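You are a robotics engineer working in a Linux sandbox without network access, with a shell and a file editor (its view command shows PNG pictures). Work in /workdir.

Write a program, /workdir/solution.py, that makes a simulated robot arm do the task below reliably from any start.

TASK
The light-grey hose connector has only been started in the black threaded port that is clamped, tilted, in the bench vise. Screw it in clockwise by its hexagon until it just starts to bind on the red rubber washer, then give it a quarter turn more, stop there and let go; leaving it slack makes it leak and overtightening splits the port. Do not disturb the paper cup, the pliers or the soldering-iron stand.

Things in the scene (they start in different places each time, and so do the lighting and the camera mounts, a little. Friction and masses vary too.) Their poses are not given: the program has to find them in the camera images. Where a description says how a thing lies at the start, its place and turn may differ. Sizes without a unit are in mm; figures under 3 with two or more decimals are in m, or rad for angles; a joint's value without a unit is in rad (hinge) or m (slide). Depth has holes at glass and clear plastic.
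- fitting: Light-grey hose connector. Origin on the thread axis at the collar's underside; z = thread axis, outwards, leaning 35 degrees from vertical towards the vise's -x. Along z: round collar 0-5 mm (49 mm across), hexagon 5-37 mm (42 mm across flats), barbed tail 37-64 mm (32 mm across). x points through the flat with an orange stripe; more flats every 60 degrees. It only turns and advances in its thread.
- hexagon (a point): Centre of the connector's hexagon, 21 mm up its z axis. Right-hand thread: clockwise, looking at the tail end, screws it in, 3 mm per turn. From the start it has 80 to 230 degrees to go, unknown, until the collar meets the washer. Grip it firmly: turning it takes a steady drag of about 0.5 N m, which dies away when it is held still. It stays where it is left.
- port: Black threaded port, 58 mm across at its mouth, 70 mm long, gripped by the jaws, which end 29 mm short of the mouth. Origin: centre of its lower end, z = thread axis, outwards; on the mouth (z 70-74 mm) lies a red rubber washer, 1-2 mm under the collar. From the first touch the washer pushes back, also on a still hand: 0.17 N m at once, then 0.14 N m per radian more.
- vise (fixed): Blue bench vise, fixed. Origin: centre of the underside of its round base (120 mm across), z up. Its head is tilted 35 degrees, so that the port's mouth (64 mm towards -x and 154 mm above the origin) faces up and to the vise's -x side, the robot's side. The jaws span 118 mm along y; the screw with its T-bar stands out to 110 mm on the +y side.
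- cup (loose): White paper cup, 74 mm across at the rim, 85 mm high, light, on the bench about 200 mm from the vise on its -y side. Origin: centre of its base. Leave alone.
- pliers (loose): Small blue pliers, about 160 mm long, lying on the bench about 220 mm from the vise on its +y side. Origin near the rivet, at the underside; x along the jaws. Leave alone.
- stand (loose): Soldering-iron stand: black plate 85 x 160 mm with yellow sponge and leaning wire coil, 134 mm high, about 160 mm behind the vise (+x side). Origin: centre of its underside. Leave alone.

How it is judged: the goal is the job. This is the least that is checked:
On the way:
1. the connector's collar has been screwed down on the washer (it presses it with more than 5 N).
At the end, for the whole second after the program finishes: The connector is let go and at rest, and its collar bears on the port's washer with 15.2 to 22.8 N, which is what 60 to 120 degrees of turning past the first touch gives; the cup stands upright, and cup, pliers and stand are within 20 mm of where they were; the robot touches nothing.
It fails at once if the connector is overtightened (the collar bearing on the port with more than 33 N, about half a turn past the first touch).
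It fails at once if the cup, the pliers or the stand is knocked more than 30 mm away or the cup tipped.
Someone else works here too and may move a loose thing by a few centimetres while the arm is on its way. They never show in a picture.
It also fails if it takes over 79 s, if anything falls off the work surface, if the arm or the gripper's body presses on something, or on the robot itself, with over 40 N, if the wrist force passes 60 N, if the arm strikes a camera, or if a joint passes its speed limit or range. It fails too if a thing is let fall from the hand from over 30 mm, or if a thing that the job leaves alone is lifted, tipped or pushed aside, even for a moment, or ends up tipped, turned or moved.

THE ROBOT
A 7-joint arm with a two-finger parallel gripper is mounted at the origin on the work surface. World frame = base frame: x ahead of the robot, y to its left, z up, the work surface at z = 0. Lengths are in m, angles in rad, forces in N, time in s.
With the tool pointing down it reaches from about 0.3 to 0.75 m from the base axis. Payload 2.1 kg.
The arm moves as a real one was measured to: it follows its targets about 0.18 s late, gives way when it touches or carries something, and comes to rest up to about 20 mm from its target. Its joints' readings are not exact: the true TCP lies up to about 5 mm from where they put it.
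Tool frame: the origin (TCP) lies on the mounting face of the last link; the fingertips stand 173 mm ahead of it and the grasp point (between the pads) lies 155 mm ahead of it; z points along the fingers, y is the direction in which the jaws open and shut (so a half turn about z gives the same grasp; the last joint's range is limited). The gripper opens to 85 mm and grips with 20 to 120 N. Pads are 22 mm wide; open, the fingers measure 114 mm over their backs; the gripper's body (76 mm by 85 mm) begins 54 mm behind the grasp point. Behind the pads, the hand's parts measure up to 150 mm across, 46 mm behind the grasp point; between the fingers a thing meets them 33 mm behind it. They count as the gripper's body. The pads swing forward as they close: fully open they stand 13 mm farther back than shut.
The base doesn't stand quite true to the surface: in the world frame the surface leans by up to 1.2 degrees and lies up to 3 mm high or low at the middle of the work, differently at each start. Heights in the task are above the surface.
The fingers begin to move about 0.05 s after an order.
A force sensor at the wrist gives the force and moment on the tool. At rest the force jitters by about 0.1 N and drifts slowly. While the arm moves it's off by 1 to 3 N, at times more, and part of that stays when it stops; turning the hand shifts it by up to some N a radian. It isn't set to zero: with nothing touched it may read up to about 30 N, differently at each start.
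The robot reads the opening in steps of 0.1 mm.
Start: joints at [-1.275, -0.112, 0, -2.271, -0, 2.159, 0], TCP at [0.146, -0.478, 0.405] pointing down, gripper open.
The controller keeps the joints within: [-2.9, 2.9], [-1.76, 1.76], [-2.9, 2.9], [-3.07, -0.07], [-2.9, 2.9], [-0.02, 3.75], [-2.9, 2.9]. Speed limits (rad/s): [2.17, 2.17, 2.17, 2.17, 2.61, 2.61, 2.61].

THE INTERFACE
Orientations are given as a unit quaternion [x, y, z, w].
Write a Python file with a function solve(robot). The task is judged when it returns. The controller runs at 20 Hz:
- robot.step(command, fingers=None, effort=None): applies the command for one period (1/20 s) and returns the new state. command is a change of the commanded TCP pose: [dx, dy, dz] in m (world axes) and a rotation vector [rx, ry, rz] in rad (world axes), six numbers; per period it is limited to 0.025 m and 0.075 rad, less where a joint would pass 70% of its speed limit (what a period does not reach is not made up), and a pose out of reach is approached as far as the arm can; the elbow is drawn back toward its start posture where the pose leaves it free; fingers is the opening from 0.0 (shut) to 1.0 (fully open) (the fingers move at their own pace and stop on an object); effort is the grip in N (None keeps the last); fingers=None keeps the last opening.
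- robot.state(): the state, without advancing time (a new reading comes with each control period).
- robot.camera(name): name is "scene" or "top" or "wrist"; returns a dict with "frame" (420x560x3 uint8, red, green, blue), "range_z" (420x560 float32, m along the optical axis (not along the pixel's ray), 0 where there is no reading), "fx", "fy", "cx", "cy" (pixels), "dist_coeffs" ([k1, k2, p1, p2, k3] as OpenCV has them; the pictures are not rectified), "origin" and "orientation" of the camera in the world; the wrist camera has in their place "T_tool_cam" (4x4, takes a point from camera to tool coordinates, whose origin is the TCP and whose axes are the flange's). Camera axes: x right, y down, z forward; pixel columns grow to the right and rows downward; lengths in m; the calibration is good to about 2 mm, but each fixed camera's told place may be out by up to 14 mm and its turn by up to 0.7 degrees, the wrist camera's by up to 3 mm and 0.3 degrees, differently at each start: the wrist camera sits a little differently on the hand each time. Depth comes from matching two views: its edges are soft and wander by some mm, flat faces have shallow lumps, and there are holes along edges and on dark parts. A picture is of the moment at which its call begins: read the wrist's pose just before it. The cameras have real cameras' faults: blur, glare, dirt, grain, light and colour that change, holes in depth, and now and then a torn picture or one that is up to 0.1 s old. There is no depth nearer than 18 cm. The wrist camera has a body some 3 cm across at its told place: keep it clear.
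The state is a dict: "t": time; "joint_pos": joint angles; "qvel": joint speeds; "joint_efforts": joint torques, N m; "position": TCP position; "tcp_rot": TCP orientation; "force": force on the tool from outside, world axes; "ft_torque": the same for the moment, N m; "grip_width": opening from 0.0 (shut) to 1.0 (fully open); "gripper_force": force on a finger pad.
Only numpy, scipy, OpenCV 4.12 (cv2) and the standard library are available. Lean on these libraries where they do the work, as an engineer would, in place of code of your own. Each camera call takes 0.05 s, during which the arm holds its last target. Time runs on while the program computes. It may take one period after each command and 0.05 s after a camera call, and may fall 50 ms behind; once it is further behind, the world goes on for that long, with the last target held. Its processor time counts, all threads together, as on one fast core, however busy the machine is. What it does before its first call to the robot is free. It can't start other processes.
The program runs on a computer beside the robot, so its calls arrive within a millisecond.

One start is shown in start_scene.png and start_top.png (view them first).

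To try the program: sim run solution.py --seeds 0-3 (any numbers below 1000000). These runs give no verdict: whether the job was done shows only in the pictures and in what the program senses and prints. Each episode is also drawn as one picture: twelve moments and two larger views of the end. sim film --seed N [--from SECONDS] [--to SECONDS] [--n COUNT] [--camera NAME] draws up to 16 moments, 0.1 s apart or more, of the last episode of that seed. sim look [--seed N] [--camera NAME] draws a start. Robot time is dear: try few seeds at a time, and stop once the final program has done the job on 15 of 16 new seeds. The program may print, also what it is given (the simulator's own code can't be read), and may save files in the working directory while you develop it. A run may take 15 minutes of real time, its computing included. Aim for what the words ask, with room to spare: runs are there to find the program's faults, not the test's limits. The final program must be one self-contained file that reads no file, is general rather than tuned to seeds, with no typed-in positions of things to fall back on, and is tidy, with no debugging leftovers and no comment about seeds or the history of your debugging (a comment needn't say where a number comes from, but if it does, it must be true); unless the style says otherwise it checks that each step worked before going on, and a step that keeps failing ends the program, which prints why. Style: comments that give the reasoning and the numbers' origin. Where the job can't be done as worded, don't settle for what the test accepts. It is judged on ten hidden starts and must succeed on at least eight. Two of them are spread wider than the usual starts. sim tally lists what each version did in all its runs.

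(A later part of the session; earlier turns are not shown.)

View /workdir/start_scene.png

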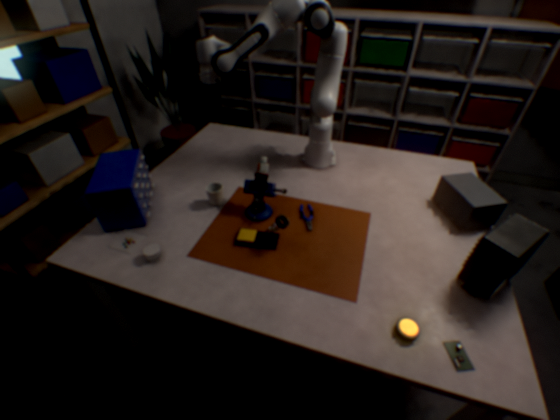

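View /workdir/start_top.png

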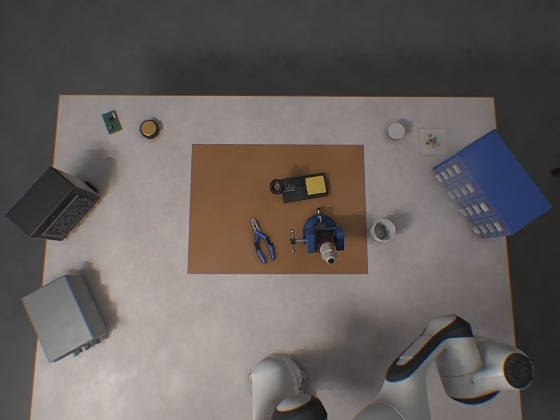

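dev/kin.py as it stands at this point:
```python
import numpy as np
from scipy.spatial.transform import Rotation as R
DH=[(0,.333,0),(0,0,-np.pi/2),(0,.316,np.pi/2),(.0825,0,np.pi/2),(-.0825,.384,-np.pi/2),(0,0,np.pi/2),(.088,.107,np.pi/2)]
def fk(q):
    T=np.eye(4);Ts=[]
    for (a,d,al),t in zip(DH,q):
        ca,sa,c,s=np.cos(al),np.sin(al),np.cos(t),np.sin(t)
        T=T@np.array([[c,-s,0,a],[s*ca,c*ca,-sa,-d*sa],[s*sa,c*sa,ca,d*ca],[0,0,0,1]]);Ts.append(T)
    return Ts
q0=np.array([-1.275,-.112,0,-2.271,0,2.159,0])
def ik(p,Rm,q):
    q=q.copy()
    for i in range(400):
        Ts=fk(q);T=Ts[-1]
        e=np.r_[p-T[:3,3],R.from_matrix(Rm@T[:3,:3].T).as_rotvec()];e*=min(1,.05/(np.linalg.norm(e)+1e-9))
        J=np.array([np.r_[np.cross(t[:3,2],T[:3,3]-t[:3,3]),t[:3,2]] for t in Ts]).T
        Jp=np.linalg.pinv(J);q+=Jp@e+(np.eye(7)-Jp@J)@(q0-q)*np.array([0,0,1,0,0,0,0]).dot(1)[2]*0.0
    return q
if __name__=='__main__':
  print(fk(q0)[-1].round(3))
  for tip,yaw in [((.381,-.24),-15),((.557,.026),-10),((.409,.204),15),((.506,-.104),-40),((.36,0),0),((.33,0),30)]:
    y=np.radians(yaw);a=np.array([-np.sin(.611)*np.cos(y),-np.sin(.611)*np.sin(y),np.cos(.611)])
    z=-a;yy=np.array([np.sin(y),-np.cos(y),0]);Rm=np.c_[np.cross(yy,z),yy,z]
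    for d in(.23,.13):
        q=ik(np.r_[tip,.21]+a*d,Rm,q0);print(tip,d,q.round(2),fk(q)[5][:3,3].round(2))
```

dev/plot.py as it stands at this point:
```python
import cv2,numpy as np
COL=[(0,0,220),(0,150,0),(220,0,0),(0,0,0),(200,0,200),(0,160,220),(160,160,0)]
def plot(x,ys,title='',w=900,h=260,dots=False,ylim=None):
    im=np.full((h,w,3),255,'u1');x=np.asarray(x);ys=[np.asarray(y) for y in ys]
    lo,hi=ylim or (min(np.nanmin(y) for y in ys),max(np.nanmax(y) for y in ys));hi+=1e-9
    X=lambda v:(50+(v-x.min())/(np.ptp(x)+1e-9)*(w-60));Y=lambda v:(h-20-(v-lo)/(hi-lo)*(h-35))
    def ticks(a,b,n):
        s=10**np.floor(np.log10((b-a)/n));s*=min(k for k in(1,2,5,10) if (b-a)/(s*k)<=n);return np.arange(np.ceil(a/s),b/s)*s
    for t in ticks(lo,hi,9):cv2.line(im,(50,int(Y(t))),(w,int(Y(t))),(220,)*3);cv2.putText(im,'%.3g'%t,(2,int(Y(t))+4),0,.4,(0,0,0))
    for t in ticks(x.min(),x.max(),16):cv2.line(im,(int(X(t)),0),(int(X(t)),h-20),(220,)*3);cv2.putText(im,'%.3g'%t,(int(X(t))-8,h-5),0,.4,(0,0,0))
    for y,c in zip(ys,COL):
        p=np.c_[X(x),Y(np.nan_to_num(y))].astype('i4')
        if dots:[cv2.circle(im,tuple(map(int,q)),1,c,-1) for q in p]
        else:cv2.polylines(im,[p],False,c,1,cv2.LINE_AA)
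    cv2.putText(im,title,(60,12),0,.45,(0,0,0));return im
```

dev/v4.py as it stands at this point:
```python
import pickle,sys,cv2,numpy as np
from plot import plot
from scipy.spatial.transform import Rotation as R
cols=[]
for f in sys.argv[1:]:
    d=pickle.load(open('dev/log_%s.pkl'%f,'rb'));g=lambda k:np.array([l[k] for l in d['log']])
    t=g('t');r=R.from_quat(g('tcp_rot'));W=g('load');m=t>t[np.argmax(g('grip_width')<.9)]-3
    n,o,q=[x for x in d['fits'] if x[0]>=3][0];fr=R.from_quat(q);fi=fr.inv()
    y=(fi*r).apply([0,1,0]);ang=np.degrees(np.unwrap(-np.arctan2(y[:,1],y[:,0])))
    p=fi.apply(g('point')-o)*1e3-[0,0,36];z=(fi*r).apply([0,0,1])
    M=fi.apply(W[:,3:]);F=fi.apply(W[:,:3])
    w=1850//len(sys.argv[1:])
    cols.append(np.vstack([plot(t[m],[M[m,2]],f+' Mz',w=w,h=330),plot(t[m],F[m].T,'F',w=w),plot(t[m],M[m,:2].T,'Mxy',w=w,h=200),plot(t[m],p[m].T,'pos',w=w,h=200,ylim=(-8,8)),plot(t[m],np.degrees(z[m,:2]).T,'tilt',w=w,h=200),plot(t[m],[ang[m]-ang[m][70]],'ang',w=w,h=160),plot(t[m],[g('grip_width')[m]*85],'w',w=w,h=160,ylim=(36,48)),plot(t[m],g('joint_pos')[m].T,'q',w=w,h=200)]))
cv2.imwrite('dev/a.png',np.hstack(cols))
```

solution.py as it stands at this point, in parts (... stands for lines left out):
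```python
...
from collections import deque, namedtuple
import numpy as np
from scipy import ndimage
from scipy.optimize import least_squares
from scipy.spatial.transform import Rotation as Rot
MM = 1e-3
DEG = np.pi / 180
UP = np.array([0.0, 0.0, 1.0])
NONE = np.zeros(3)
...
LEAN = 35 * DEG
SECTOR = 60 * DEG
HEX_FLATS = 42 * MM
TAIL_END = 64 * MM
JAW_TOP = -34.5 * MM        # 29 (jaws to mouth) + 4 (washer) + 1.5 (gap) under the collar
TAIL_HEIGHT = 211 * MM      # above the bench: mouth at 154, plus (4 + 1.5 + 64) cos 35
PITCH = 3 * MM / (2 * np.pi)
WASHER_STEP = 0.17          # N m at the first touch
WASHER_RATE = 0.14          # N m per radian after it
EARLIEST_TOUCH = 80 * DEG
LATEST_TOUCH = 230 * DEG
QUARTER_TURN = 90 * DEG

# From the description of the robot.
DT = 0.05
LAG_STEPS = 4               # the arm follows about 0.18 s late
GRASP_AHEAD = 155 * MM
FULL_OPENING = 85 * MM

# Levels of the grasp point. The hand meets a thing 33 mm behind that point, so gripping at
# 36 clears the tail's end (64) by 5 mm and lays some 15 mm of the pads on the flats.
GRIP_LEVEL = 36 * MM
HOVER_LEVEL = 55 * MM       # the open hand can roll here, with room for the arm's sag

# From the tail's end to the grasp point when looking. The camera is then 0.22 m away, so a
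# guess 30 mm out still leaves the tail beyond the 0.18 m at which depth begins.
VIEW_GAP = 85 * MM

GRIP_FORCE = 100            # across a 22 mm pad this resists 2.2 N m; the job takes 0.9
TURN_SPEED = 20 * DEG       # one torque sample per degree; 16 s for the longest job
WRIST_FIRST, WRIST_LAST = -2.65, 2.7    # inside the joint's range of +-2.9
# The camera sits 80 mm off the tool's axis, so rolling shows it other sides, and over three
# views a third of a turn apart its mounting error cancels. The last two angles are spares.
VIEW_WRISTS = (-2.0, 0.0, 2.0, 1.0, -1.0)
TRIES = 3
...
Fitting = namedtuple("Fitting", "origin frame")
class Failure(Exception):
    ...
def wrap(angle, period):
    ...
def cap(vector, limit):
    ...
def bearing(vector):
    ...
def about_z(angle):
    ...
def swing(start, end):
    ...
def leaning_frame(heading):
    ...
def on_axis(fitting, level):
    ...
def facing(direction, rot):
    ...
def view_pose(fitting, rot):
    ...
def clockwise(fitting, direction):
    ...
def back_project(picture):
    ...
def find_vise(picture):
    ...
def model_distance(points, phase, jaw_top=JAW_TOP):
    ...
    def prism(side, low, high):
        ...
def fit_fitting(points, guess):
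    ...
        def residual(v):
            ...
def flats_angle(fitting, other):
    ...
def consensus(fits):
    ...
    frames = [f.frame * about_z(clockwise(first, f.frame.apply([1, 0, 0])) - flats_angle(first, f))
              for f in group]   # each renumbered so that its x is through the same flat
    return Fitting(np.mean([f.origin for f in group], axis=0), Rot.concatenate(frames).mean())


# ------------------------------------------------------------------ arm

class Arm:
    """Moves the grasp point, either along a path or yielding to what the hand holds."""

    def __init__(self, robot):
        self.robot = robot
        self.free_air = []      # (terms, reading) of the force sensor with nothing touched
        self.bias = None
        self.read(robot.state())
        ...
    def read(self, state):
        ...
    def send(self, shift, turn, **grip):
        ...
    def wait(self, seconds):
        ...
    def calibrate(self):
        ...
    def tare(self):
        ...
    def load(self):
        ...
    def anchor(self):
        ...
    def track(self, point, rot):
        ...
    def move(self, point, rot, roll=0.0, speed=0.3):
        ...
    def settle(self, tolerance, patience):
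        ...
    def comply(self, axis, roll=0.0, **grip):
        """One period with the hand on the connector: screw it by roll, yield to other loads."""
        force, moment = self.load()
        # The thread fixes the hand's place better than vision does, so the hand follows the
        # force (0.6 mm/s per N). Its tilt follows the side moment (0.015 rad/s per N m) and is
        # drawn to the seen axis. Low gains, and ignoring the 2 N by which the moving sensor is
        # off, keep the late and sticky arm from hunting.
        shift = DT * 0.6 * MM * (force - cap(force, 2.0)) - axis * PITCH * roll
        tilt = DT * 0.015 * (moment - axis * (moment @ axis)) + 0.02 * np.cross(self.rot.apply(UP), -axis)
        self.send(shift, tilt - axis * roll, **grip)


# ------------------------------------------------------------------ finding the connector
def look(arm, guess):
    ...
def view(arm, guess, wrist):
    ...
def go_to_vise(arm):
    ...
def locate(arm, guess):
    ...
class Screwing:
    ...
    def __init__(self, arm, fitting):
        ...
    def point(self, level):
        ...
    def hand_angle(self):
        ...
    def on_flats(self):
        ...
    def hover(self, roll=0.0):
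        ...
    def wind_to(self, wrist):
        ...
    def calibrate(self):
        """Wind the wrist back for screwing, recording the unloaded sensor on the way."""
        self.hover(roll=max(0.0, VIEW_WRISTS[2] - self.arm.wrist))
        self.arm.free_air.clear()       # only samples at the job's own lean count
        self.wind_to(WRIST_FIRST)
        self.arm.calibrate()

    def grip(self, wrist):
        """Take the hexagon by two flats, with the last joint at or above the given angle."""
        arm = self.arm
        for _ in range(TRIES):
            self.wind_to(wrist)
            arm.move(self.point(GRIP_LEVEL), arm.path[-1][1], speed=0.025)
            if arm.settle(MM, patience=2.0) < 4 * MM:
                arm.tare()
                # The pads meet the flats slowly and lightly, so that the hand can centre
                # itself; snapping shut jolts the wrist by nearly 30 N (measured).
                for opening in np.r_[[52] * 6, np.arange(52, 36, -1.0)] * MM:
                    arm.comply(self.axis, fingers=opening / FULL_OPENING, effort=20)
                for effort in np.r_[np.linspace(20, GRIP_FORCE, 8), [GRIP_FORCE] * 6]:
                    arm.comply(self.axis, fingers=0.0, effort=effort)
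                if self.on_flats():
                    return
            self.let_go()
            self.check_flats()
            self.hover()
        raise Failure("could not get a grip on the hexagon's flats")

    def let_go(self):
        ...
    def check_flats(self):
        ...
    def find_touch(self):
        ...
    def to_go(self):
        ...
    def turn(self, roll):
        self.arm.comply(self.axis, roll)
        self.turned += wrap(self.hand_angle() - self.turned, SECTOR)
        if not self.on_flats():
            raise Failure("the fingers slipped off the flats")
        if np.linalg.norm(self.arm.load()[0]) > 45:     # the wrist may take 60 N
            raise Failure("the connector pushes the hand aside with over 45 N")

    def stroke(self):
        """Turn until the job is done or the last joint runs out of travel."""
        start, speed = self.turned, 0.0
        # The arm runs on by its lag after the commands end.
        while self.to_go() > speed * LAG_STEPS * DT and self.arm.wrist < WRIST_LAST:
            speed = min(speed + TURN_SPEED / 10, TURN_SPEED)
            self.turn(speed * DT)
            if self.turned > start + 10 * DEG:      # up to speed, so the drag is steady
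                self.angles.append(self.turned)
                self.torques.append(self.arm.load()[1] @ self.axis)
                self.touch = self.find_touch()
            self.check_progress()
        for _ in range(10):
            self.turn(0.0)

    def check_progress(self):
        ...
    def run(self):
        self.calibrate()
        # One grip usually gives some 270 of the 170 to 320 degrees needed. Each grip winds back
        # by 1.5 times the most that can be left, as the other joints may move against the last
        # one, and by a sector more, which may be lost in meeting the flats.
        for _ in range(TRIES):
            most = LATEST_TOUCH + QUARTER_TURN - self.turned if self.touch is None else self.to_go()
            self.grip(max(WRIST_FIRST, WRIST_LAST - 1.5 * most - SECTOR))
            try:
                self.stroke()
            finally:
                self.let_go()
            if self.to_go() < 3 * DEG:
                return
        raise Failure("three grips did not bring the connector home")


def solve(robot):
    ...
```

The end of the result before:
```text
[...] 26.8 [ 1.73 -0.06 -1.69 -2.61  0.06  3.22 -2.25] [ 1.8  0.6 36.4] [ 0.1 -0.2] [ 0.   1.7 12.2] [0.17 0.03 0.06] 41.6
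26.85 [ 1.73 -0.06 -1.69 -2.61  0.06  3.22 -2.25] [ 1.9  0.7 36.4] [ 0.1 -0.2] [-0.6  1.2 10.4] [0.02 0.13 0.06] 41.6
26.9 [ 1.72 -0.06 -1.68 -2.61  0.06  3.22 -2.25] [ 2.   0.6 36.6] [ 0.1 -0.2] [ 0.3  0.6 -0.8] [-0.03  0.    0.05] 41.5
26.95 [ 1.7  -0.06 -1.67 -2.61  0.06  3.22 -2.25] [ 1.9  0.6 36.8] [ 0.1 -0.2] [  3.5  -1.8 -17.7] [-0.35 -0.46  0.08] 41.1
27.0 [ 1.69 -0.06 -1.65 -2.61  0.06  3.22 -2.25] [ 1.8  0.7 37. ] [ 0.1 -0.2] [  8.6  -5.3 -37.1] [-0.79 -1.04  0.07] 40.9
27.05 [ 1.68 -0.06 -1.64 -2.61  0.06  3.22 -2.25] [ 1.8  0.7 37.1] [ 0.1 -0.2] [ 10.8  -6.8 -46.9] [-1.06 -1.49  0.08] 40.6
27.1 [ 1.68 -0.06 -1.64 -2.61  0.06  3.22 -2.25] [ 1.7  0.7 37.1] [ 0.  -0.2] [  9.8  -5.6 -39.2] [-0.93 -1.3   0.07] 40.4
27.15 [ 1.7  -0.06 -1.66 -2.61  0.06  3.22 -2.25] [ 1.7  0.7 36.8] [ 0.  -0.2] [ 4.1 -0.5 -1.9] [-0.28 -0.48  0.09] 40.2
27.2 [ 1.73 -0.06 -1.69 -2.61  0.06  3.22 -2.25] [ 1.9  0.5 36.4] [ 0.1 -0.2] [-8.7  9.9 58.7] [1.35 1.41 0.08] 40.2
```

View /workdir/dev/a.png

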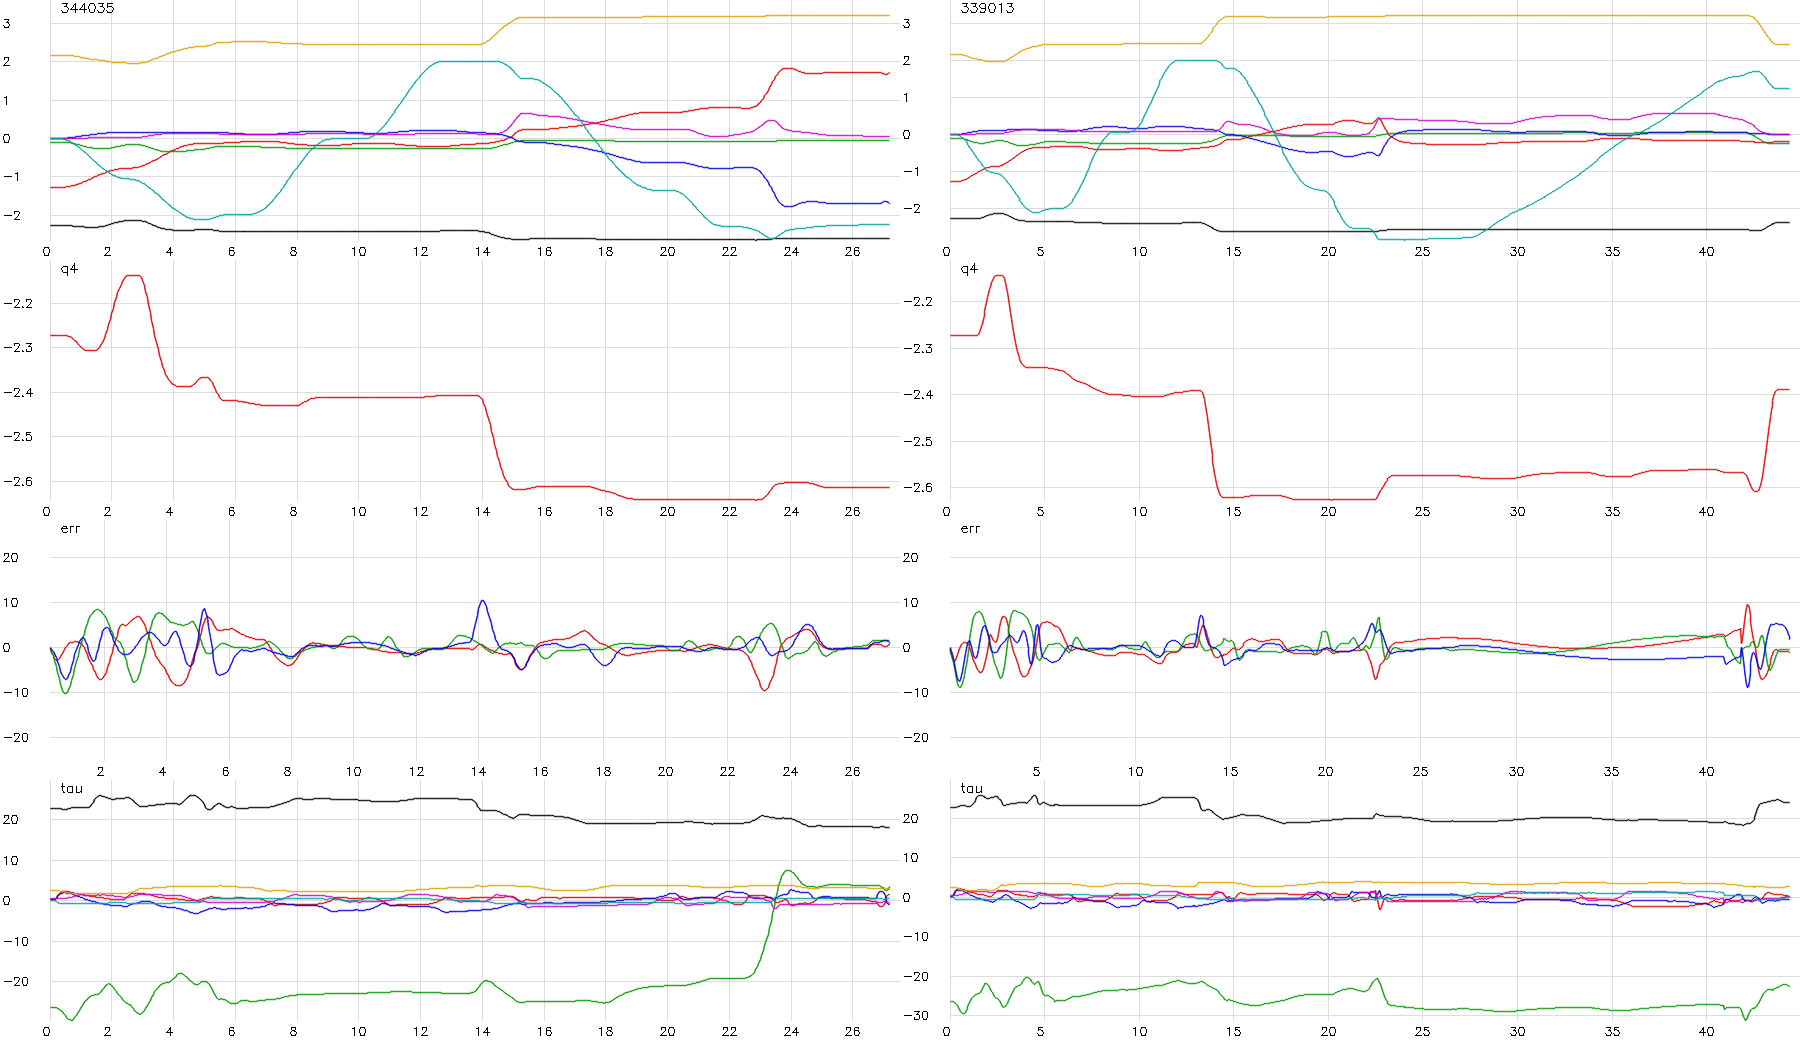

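```bash
cd /workdir; cat > dev/ctl.py <<'E'
import pickle,glob,sys,numpy as np,cv2
from kin import fk,q0
from scipy.spatial.transform import Rotation as R
def jac(q,ahead=0):
    Ts=np.array(fk(q));T=Ts[-1];p=T[:3,3]+ahead*T[:3,2]
    return np.r_[np.cross(Ts[:,:3,2],p-Ts[:,:3,3]).T,Ts[:,:3,2].T],T
def sig(q,l=.05):
    J,T=jac(q,.155);J=J[:,:6];B=T[:3,:3].T
    return np.linalg.svd(np.r_[J[:3],l*(B@J[3:])[:2]],compute_uv=False)[-1]
def stepq(q,p,Rm,k,w=np.ones(7),lam=1e-4):
    for i in range(3):
        J,T=jac(q);e=np.r_[p-T[:3,3],R.from_matrix(Rm@T[:3,:3].T).as_rotvec()]
        Jp=J.T@np.linalg.inv(J@J.T+lam*np.eye(6));d=Jp@e
        if i==0 and k: n=np.linalg.svd(J)[2][-1];d+=k*n*(n@(w*(q0-q)))
        q=q+d
    return q
if __name__=='__main__':
  from plot import plot
  ims=[]
  for f in sorted(glob.glob('dev/log_*.pkl')):
    d=pickle.load(open(f,'rb'));L=d['log'];Q=np.array([l['joint_pos'] for l in L]);t=np.array([l['t'] for l in L])
    G=np.array([l['grip_width']<.55 for l in L]);F=np.array([np.linalg.norm(l['load'][:3]) for l in L])
    S=np.array([sig(q) for q in Q[G]])
    out=[]
    for k,w in[(0,1),(.002,1),(.01,1),(.01,np.eye(7)[2]),(.03,np.eye(7)[2])]:
        q=Q[0].copy();E=[]
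        for l,qq in zip(L[:500],Q):
            q=stepq(q,l['position'],R.from_quat(l['tcp_rot']).as_matrix(),k,w);E.append(np.linalg.norm(q-qq))
        out.append(np.round([np.mean(E[:280]),np.mean(E[280:])],2).tolist())
    print(f[8:14],'sig min/max',(S.min()*1e3).round(1),(S.max()*1e3).round(1),'F',F[G].max().round(),out)
E
python3 dev/ctl.py
```

```text
323659 sig min/max 1.1 7.8 F 14.0 [[0.64, 2.36], [0.57, 1.95], [0.4, 0.92], [0.45, 0.9], [0.17, 1.42]]
327792 sig min/max 1.4 17.3 F 11.0 [[0.56, 2.54], [0.53, 2.46], [0.49, 2.32], [0.28, 1.72], [0.05, 1.43]]
337514 sig min/max 7.3 12.7 F 12.0 [[0.68, 3.56], [0.61, 2.52], [0.44, 1.2], [0.49, 1.33], [0.19, 0.21]]
338838 sig min/max 8.5 8.8 F 11.0 [[0.62, 1.33], [0.58, 1.21], [0.5, 1.09], [0.32, 0.45], [0.04, 0.2]]
338858 sig min/max 21.0 23.0 F 8.0 [[0.74, 2.32], [0.66, 1.67], [0.5, 1.11], [0.51, 1.01], [0.14, 0.21]]
339013 sig min/max 1.7 2.2 F 11.0 [[0.54, 1.23], [0.51, 1.12], [0.46, 1.0], [0.28, 0.51], [0.06, 0.27]]
344035 sig min/max 6.6 7.4 F 60.0 [[0.61, 2.09], [0.58, 1.96], [0.52, 1.8], [0.33, 1.09], [0.08, 0.76]]
348455 sig min/max 25.2 25.6 F 6.0 [[1.04, 1.82], [0.95, 1.46], [0.79, 1.23], [0.48, 0.38], [0.06, 0.09]]
348549 sig min/max 5.4 8.0 F 29.0 [[0.34, 0.52], [0.28, 0.11], [0.13, 0.5], [0.17, 0.29], [0.37, 1.08]]
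351625 sig min/max 16.1 16.6 F 21.0 [[0.58, 0.34], [0.56, 0.36], [0.52, 0.44], [0.3, 0.11], [0.12, 0.22]]
358880 sig min/max 19.8 21.2 F 4.0 [[0.52, 1.56], [0.47, 1.35], [0.38, 1.09], [0.36, 0.86], [0.19, 0.54]]
```

```bash
cd /workdir; cat > dev/ctl2.py <<'E'
from ctl import *
from scipy.optimize import least_squares
def stiff(q,ct=1/300.):
    J,T=jac(q,.155);C=J@np.diag(1/np.array([100,100,100,100,50,50,20.]))@J.T
    z=T[:3,2];C[3:,3:]+=ct*np.eye(3)+np.outer(z,z);C[:3,:3]+=np.eye(3)/2e5
    return np.linalg.eigvalsh(np.linalg.inv(C)[:3,:3])[-1]/1e3
if __name__=='__main__':
  D=[]
  for f in sorted(glob.glob('dev/log_*.pkl')):
    L=pickle.load(open(f,'rb'))['log'];Q=np.array([l['joint_pos'] for l in L]);G=np.array([l['grip_width']<.55 for l in L])
    S=np.array([stiff(q) for q in Q[G]]);S2=np.array([stiff(q,1/3000) for q in Q[G]]);print(f[8:14],S.min().round(1),S.max().round(1),S2.min().round(1),S2.max().round(1))
    for i in range(10,len(Q)-8,4):
        if Q[i,3]<-3.03 or abs(Q[i,6])>2.75:continue
        q=(Q[i]+Q[i+4])/2;n=np.linalg.svd(jac(q)[0])[2][-1];n*=np.sign(n[2]);D.append(np.r_[n@(Q[i+4]-Q[i])/4,n*(q0-q),n,q,np.linalg.norm(Q[i+4]-Q[i])])
  D=np.array(D);A=D[:,1:8];y=D[:,0]
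  r=least_squares(lambda w:A@w-y,np.zeros(7),loss='cauchy',f_scale=.001);print(r.x.round(4),np.median(abs(r.fun)),np.median(abs(y)),y.std(),r.fun.std())
  from plot import plot
  cv2.imwrite('dev/a.png',np.vstack([plot(A[:,2],[y],dots=True,h=500,ylim=(-.03,.03)),plot(A@r.x,[y],dots=True,h=500,ylim=(-.03,.03))]))
E
python3 dev/ctl2.py
```

View /workdir/dev/a.png

```text
323659 4.4 5.2 5.3 18.9
327792 2.1 9.1 4.9 12.8
337514 4.1 5.9 8.1 14.2
338838 2.2 2.3 4.0 4.3
338858 3.4 6.8 3.7 8.6
339013 1.9 2.0 3.3 5.0
344035 60.8 76.6 126.4 136.0
348455 1.6 1.6 1.9 1.9
348549 3.5 3.8 3.9 8.0
351625 2.4 2.5 2.6 2.9
358880 2.6 3.4 2.7 4.0
[0.     0.0153 0.0196 0.2352 0.0403 0.0404 0.0011] 0.0014949792200010816 0.002524449612729765 0.005914815776118909 0.004890069630212764
```

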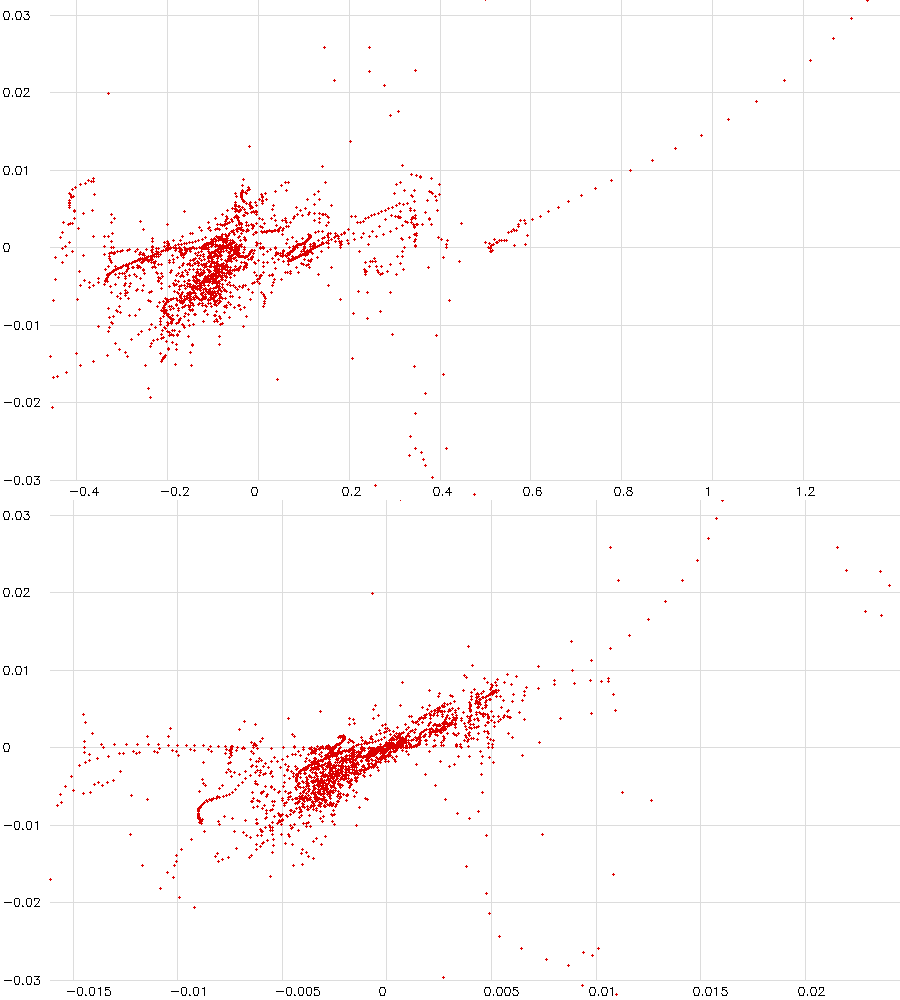

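```bash
cd /workdir; python3 - <<'E'
s=open('solution.py').read()
def rep(a,b):
    global s
    assert s.count(a)==1,a
    s=s.replace(a,b)
rep('''FULL_OPENING = 85 * MM
''','''FULL_OPENING = 85 * MM

# The arm's links (modified Denavit-Hartenberg a, d, alpha) are the Franka Panda's, which
# reproduce the TCP poses that the robot reports. The stiffnesses, N m/rad, are rough guesses
# that give the right size for the stiffest grip measured, some 50 N/mm.
LINKS = [(0, 0.333, 0), (0, 0, -90), (0, 0.316, 90), (0.0825, 0, 90),
         (-0.0825, 0.384, -90), (0, 0, 90), (0.088, 0.107, 90)]
JOINT_STIFFNESS = np.array([100, 100, 100, 100, 50, 50, 20])
GRIP_TILT_STIFFNESS = 300
''')
rep('''class Arm:
''','''def grip_stiffness(joints):
    """The 3x3 stiffness (N/m) that a shift of the target meets while the hand holds fast."""
    place, rot, places, axes = NONE, Rot.identity(), [], []
    for (a, d, alpha), angle in zip(LINKS, joints):
        rot = rot * Rot.from_rotvec([alpha * DEG, 0, 0])
        place = place + rot.apply([a, 0, d])
        rot = rot * about_z(angle)
        places.append(place)
        axes.append(rot.apply(UP))
    jacobian = np.c_[np.cross(axes, place + GRASP_AHEAD * axes[-1] - places), axes].T
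    compliance = jacobian / JOINT_STIFFNESS @ jacobian.T
    compliance[3:, 3:] += np.eye(3) / GRIP_TILT_STIFFNESS
    return np.linalg.inv(compliance + 1e-6 * np.eye(6))[:3, :3]    # invertible in any posture


class Arm:
''')
a=s.index('        # The thread fixes the hand');b=s.index('        self.send(shift, tilt')
s=s[:a]+'''        # The thread fixes the hand's place better than vision does, so the hand follows the
        # force at 0.6 mm/s per N, ignoring the 2 N by which the moving sensor is off. Near the
        # shoulder's singular posture the arm is twenty times stiffer along the thread, and that
        # gain would oscillate: in no direction may a period undo more than 12% of the force.
        stiffness, directions = np.linalg.eigh(grip_stiffness(self.state["joint_pos"]))
        give = directions * np.minimum(DT * 0.6 * MM, 0.12 / stiffness) @ directions.T
        shift = give @ (force - cap(force, 2.0)) - axis * PITCH * roll
        # The tilt gently follows the side moment and is drawn to the axis that was seen.
        tilt = DT * 0.015 * (moment - axis * (moment @ axis)) + 0.02 * np.cross(self.rot.apply(UP), -axis)
'''+s[b:]
rep('''        if np.linalg.norm(self.arm.load()[0]) > 45:     # the wrist may take 60 N
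            raise Failure("the connector pushes the hand aside with over 45 N")
''','')
rep('''    def grip(self, wrist):
''','''    def strained(self):
        # A good grip stays under 20 N (measured); the wrist may take 60.
        return np.linalg.norm(self.arm.load()[0]) > 40

    def close(self):
        """Shut the fingers; true if they end up on the flats without straining the wrist."""
        # The pads meet the flats slowly and lightly, so that the hand can centre itself;
        # snapping shut jolts the wrist by nearly 30 N (measured).
        meet = [(mm * MM / FULL_OPENING, 20) for mm in [52] * 6 + list(range(52, 36, -1))]
        squeeze = [(0.0, effort) for effort in [*np.linspace(20, GRIP_FORCE, 8)] + [GRIP_FORCE] * 6]
        for fingers, effort in meet + squeeze:
            self.arm.comply(self.axis, fingers=fingers, effort=effort)
            if self.strained():
                return False
        return self.on_flats()

    def grip(self, wrist):
''')
a=s.index('                # The pads meet the flats slowly and lightly, so that the hand can centre\n');b=s.index('                    return\n            self.let_go()')
s=s[:a]+'                if self.close():\n'+s[b:]
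rep('''"""Turn until the job is done or the last joint runs out of travel."""''','''"""Turn until the job is done, the last joint runs out of travel or the grip jams."""''')
rep('''            self.turn(speed * DT)
''','''            self.turn(speed * DT)
            if self.strained():
                return
''')
open('solution.py','w').write(s)
E
python3 - <<'E'
import sys,pickle,glob,time,numpy as np
sys.path[:0]=['/workdir','/workdir/dev']
from solution import *
from kin import fk
for f in sorted(glob.glob('/workdir/dev/log_*.pkl')):
    L=pickle.load(open(f,'rb'))['log'];t=time.time();K=np.array([np.linalg.eigvalsh(grip_stiffness(l['joint_pos'])) for l in L if l['grip_width']<.55])
    print(f[-10:],(K.max(0)/1e3).round(1),round((time.time()-t)/len(K)*1e3,2),'ms; fk err',max(np.linalg.norm(fk(l['joint_pos'])[-1][:3,3]-l['position']) for l in L[::20]))
E
sh dev/mk.sh; sim run dev/logged.py --seeds 4 | grep -v "look\|drawn"; python3 dev/v4.py 344035
```

View /workdir/dev/a.png

```text
323659.pkl [0.8 0.9 5.3] 0.21 ms; fk err 6.080941944488118e-16
327792.pkl [0.5 0.8 9.5] 0.2 ms; fk err 6.222218792926234e-16
337514.pkl [0.7 0.9 6. ] 0.2 ms; fk err 6.425880329391634e-16
338838.pkl [0.4 0.8 2.3] 0.2 ms; fk err 5.881301029635769e-16
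338858.pkl [0.5 0.8 7. ] 0.2 ms; fk err 6.353541660708338e-16
339013.pkl [0.5 0.7 2. ] 0.19 ms; fk err 5.495323605393213e-16
344035.pkl [  0.4   0.7 111.2] 0.26 ms; fk err 5.176921757411795e-16
348455.pkl [0.2 0.5 1.6] 0.19 ms; fk err 4.518280359883027e-16
348549.pkl [0.6 0.8 3.9] 0.19 ms; fk err 6.004449063730082e-16
351625.pkl [0.4 0.7 2.5] 0.19 ms; fk err 5.828670879282072e-16
358880.pkl [0.4 0.7 3.5] 0.19 ms; fk err 6.206335383118183e-16
seed 4: ran (44.85 s)
  peaks (forces smoothed over 0.04 s; joint_speed as a share of its limit): {'wrist_N': 34.67, 'joint_speed': 0.69}
  printed:
    grip 27.6 [ 1.7  -0.05 -1.66 -2.61  0.06  3.22 -2.24] 40.0
    stroke 39.9 229.3 drag 0.533 sd 0.0106 end 0.915 [ 1.86 -0.05 -1.8  -2.61  0.23  3.22  1.62]
    Done: the collar touched after 139 degrees and was turned 91 more; the camera agrees within 1.3.
    /workdir/dev/log_344035.pkl [-1.28 -0.35 -1.8  -2.64 -0.24  1.97 -2.6 ] [ 1.86 -0.05  0.22 -2.14  0.66  3.22  2.02]
1 run
```

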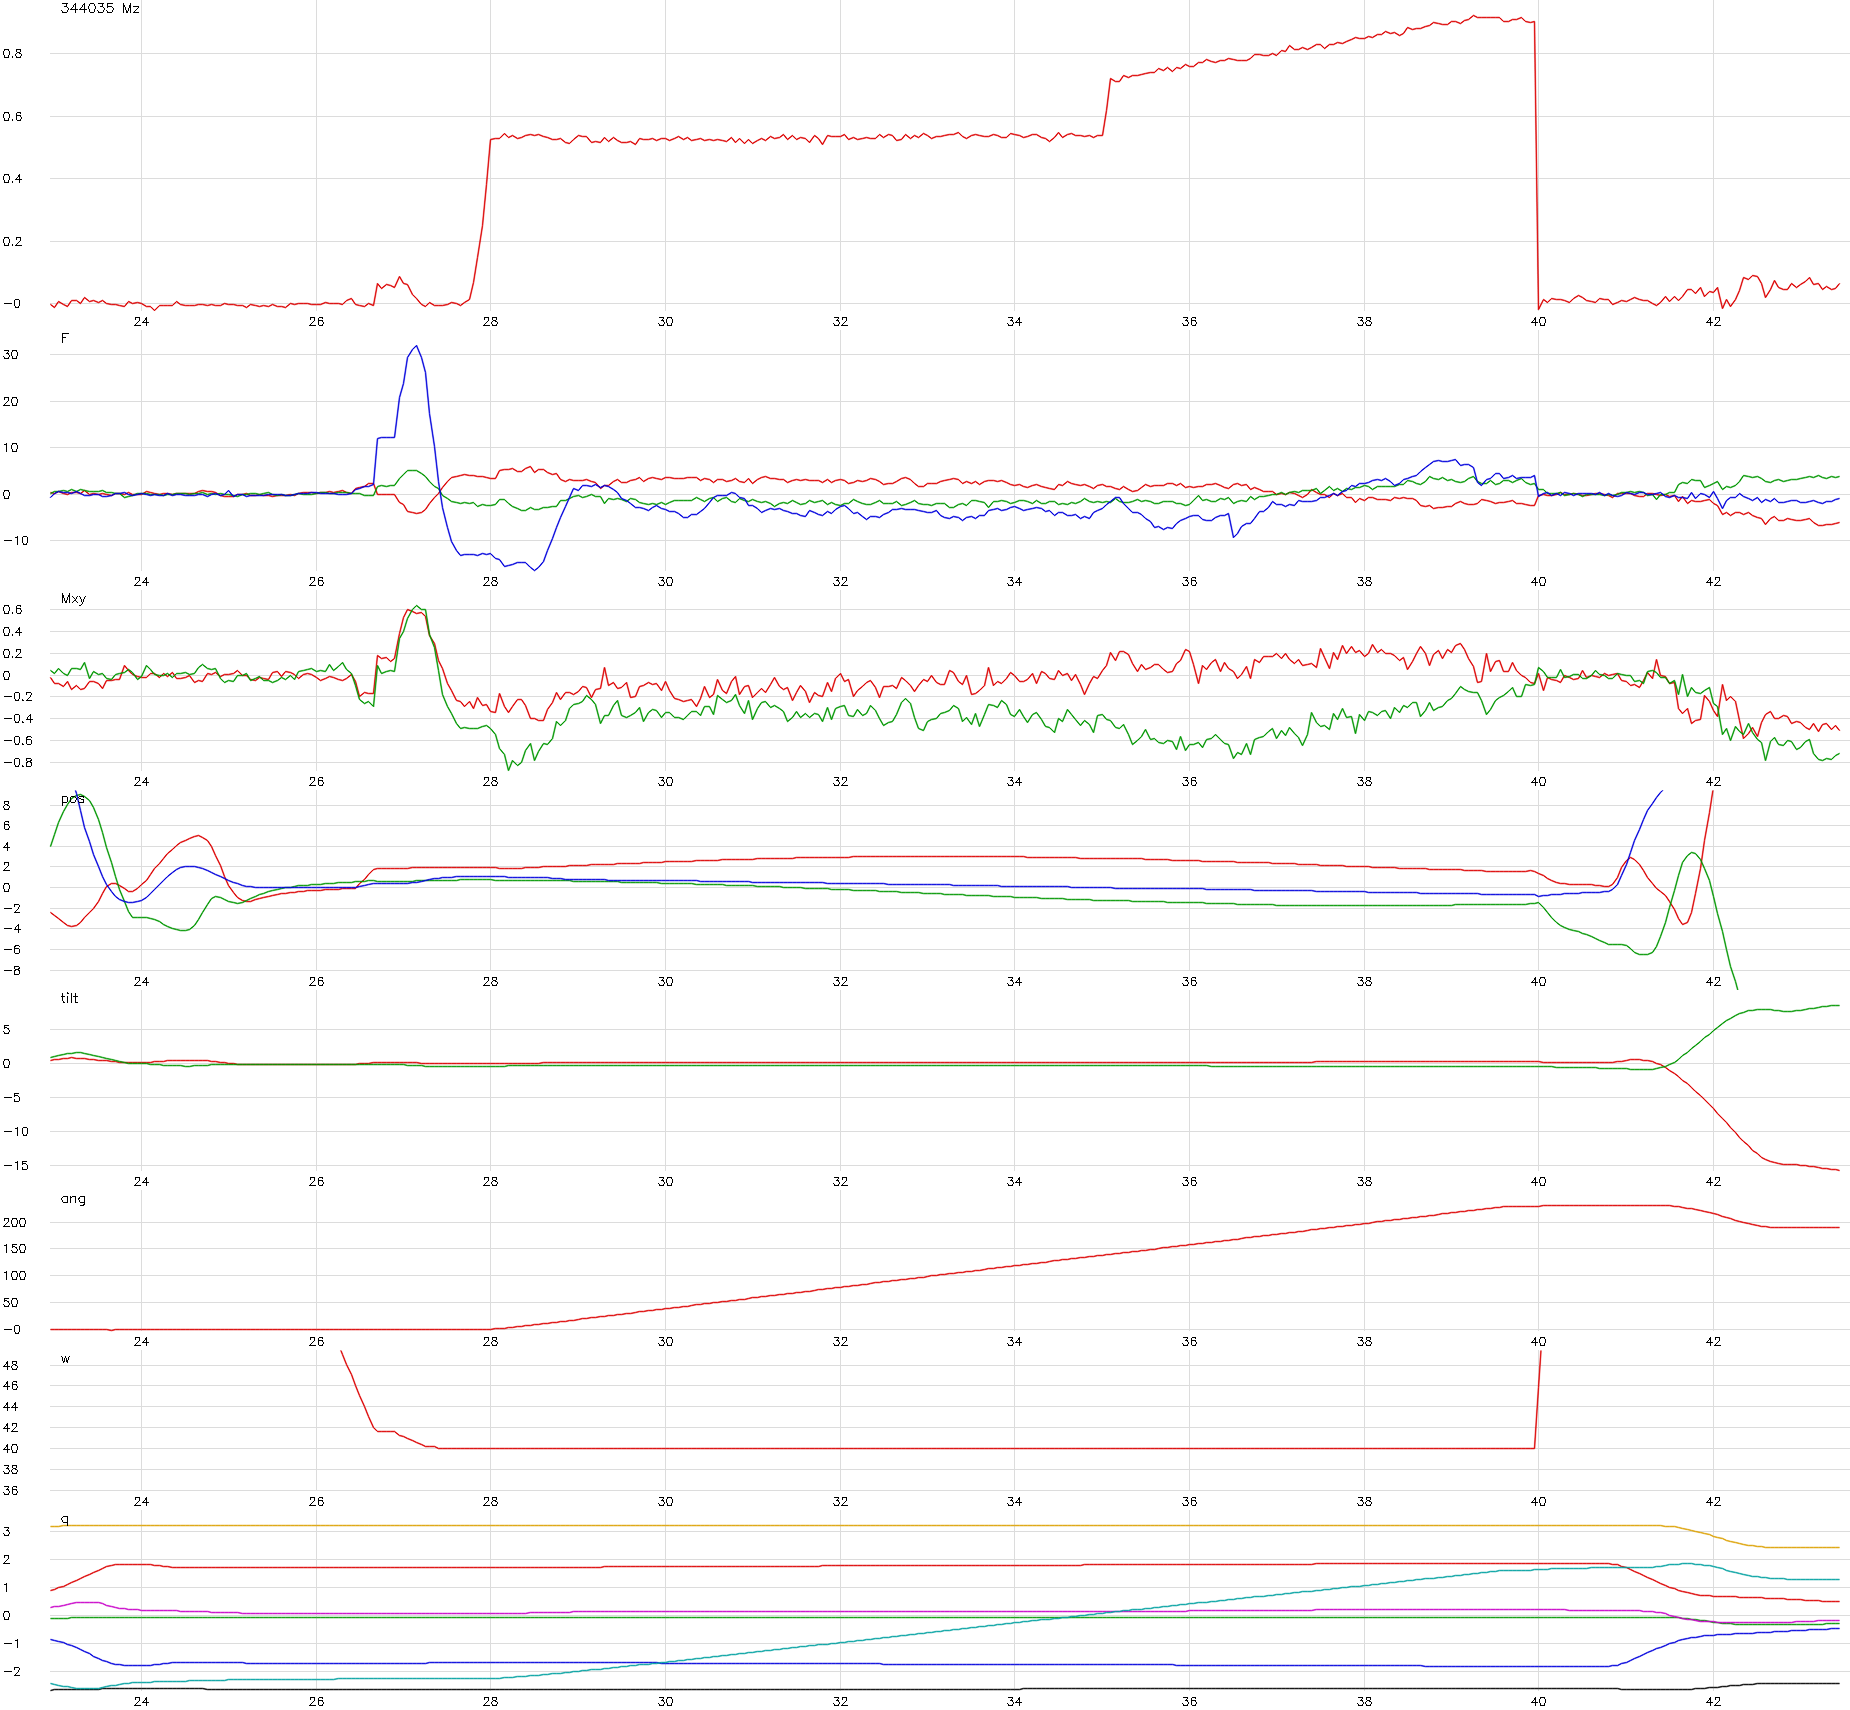

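```bash
cd /workdir; python3 - <<'E'
s=open('solution.py').read()
def rep(a,b):
    global s
    assert s.count(a)==1,a
    s=s.replace(a,b)
a=s.index('        meet = [');b=s.index('        return self.on_flats()\n\n    def grip')
s=s[:a]+'''        for opening in np.r_[[52] * 6, np.arange(52, 36, -1)] * MM:
            self.arm.comply(self.axis, fingers=opening / FULL_OPENING, effort=20)
        # Tightening swings the pads forward by about 1 mm, so each step of it waits a moment
        # for the arm to give way.
        for effort in np.r_[np.linspace(20, GRIP_FORCE, 16), [GRIP_FORCE] * 4]:
            for _ in range(6):
                self.arm.comply(self.axis, fingers=0.0, effort=effort)
                if self.strained():
                    return False
                if np.linalg.norm(self.arm.load()[0]) < 8:
                    break
'''+s[b:]
rep('''are rough guesses
# that give the right size for the stiffest grip measured, some 50 N/mm.''','''are rough guesses;
# they err on the stiff side by about two for the stiffest grip measured, some 50 N/mm.''')
rep('twenty times stiffer along the thread, and that\n        # gain would oscillate: in no direction may a period undo more than 12% of the force.','ten times stiffer along the thread, and that\n        # gain would oscillate: in no direction may a period undo more than 12% of the force.')
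rep('''        # A good grip stays under 20 N (measured); the wrist may take 60.
''','''        # Twice what a good grip shows, and two thirds of the 60 N that the wrist may take.
''')
open('solution.py','w').write(s)
E
sh dev/mk.sh; sim run dev/logged.py --seeds 4,12,13,15 | grep -v "look\|drawn"
```

```text
seed 4: ran (45.85 s)
  peaks (forces smoothed over 0.04 s; joint_speed as a share of its limit): {'wrist_N': 20.33, 'joint_speed': 0.69}
  printed:
    grip 28.4 [ 1.7  -0.06 -1.66 -2.61  0.06  3.22 -2.25] 40.0
    stroke 40.8 230.6 drag 0.535 sd 0.0101 end 0.918 [ 1.83 -0.06 -1.77 -2.61  0.16  3.22  1.7 ]
    Done: the collar touched after 140 degrees and was turned 91 more; the camera agrees within 0.1.
    /workdir/dev/log_344035.pkl [-1.28 -0.35 -1.78 -2.64 -0.27  1.97 -2.6 ] [ 1.84 -0.05  0.22 -2.14  0.66  3.22  2.02]
seed 12: ran (47.53 s, 0.07 s of it while the program computed)
  peaks (forces smoothed over 0.04 s; joint_speed as a share of its limit): {'wrist_N': 13.79, 'joint_speed': 0.51}
  printed:
    grip 27.3 [ 0.19 -0.39  0.45 -3.04  0.61  3.28 -1.93] 39.7
    stroke 41.8 270.0 drag 0.527 sd 0.0126 end 0.891 [ 0.02 -0.32  0.76 -2.83  1.68  3.26  1.86]
    Done: the collar touched after 179 degrees and was turned 91 more; the camera agrees within 1.4.
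    /workdir/dev/log_323659.pkl [-1.28 -0.88 -0.   -3.07 -0.    1.97 -2.06] [ 0.29 -0.11  0.82 -2.13  1.68  3.29  2.37]
seed 13: ran (51.02 s, 0.07 s of it while the program computed)
  peaks (forces smoothed over 0.04 s; joint_speed as a share of its limit): {'wrist_N': 10.75, 'joint_speed': 0.43}
  printed:
    grip 29.2 [-0.55 -0.14  0.54 -2.71 -0.74  3.22 -2.66] 39.9
    stroke 45.5 308.6 drag 0.513 sd 0.0131 end 0.891 [-0.71 -0.16  0.91 -2.76  0.22  3.26  1.97]
    Done: the collar touched after 218 degrees and was turned 91 more; the camera agrees within 0.8.
    /workdir/dev/log_379611.pkl [-1.28 -0.44 -0.06 -2.8  -0.99  1.97 -2.66] [ 0.07 -0.11  0.91 -2.13  0.23  3.26  2.28]
seed 15: ran (45.7 s)
  peaks (forces smoothed over 0.04 s; joint_speed as a share of its limit): {'wrist_N': 11.92, 'joint_speed': 0.53}
  printed:
    grip 28.2 [ 0.17  0.12 -0.18 -2.39 -0.95  3.12 -2.19] 39.7
    stroke 41.0 235.6 drag 0.533 sd 0.0116 end 0.917 [ 0.88  0.16 -0.8  -2.48 -0.26  3.21  1.36]
    Done: the collar touched after 145 degrees and was turned 91 more; the camera agrees within 2.5.
    /workdir/dev/log_334282.pkl [-1.28 -0.28 -1.19 -2.49 -0.99  1.97 -2.26] [ 1.25  0.17  0.26 -2.13  0.06  3.21  2.78]
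4 run
```

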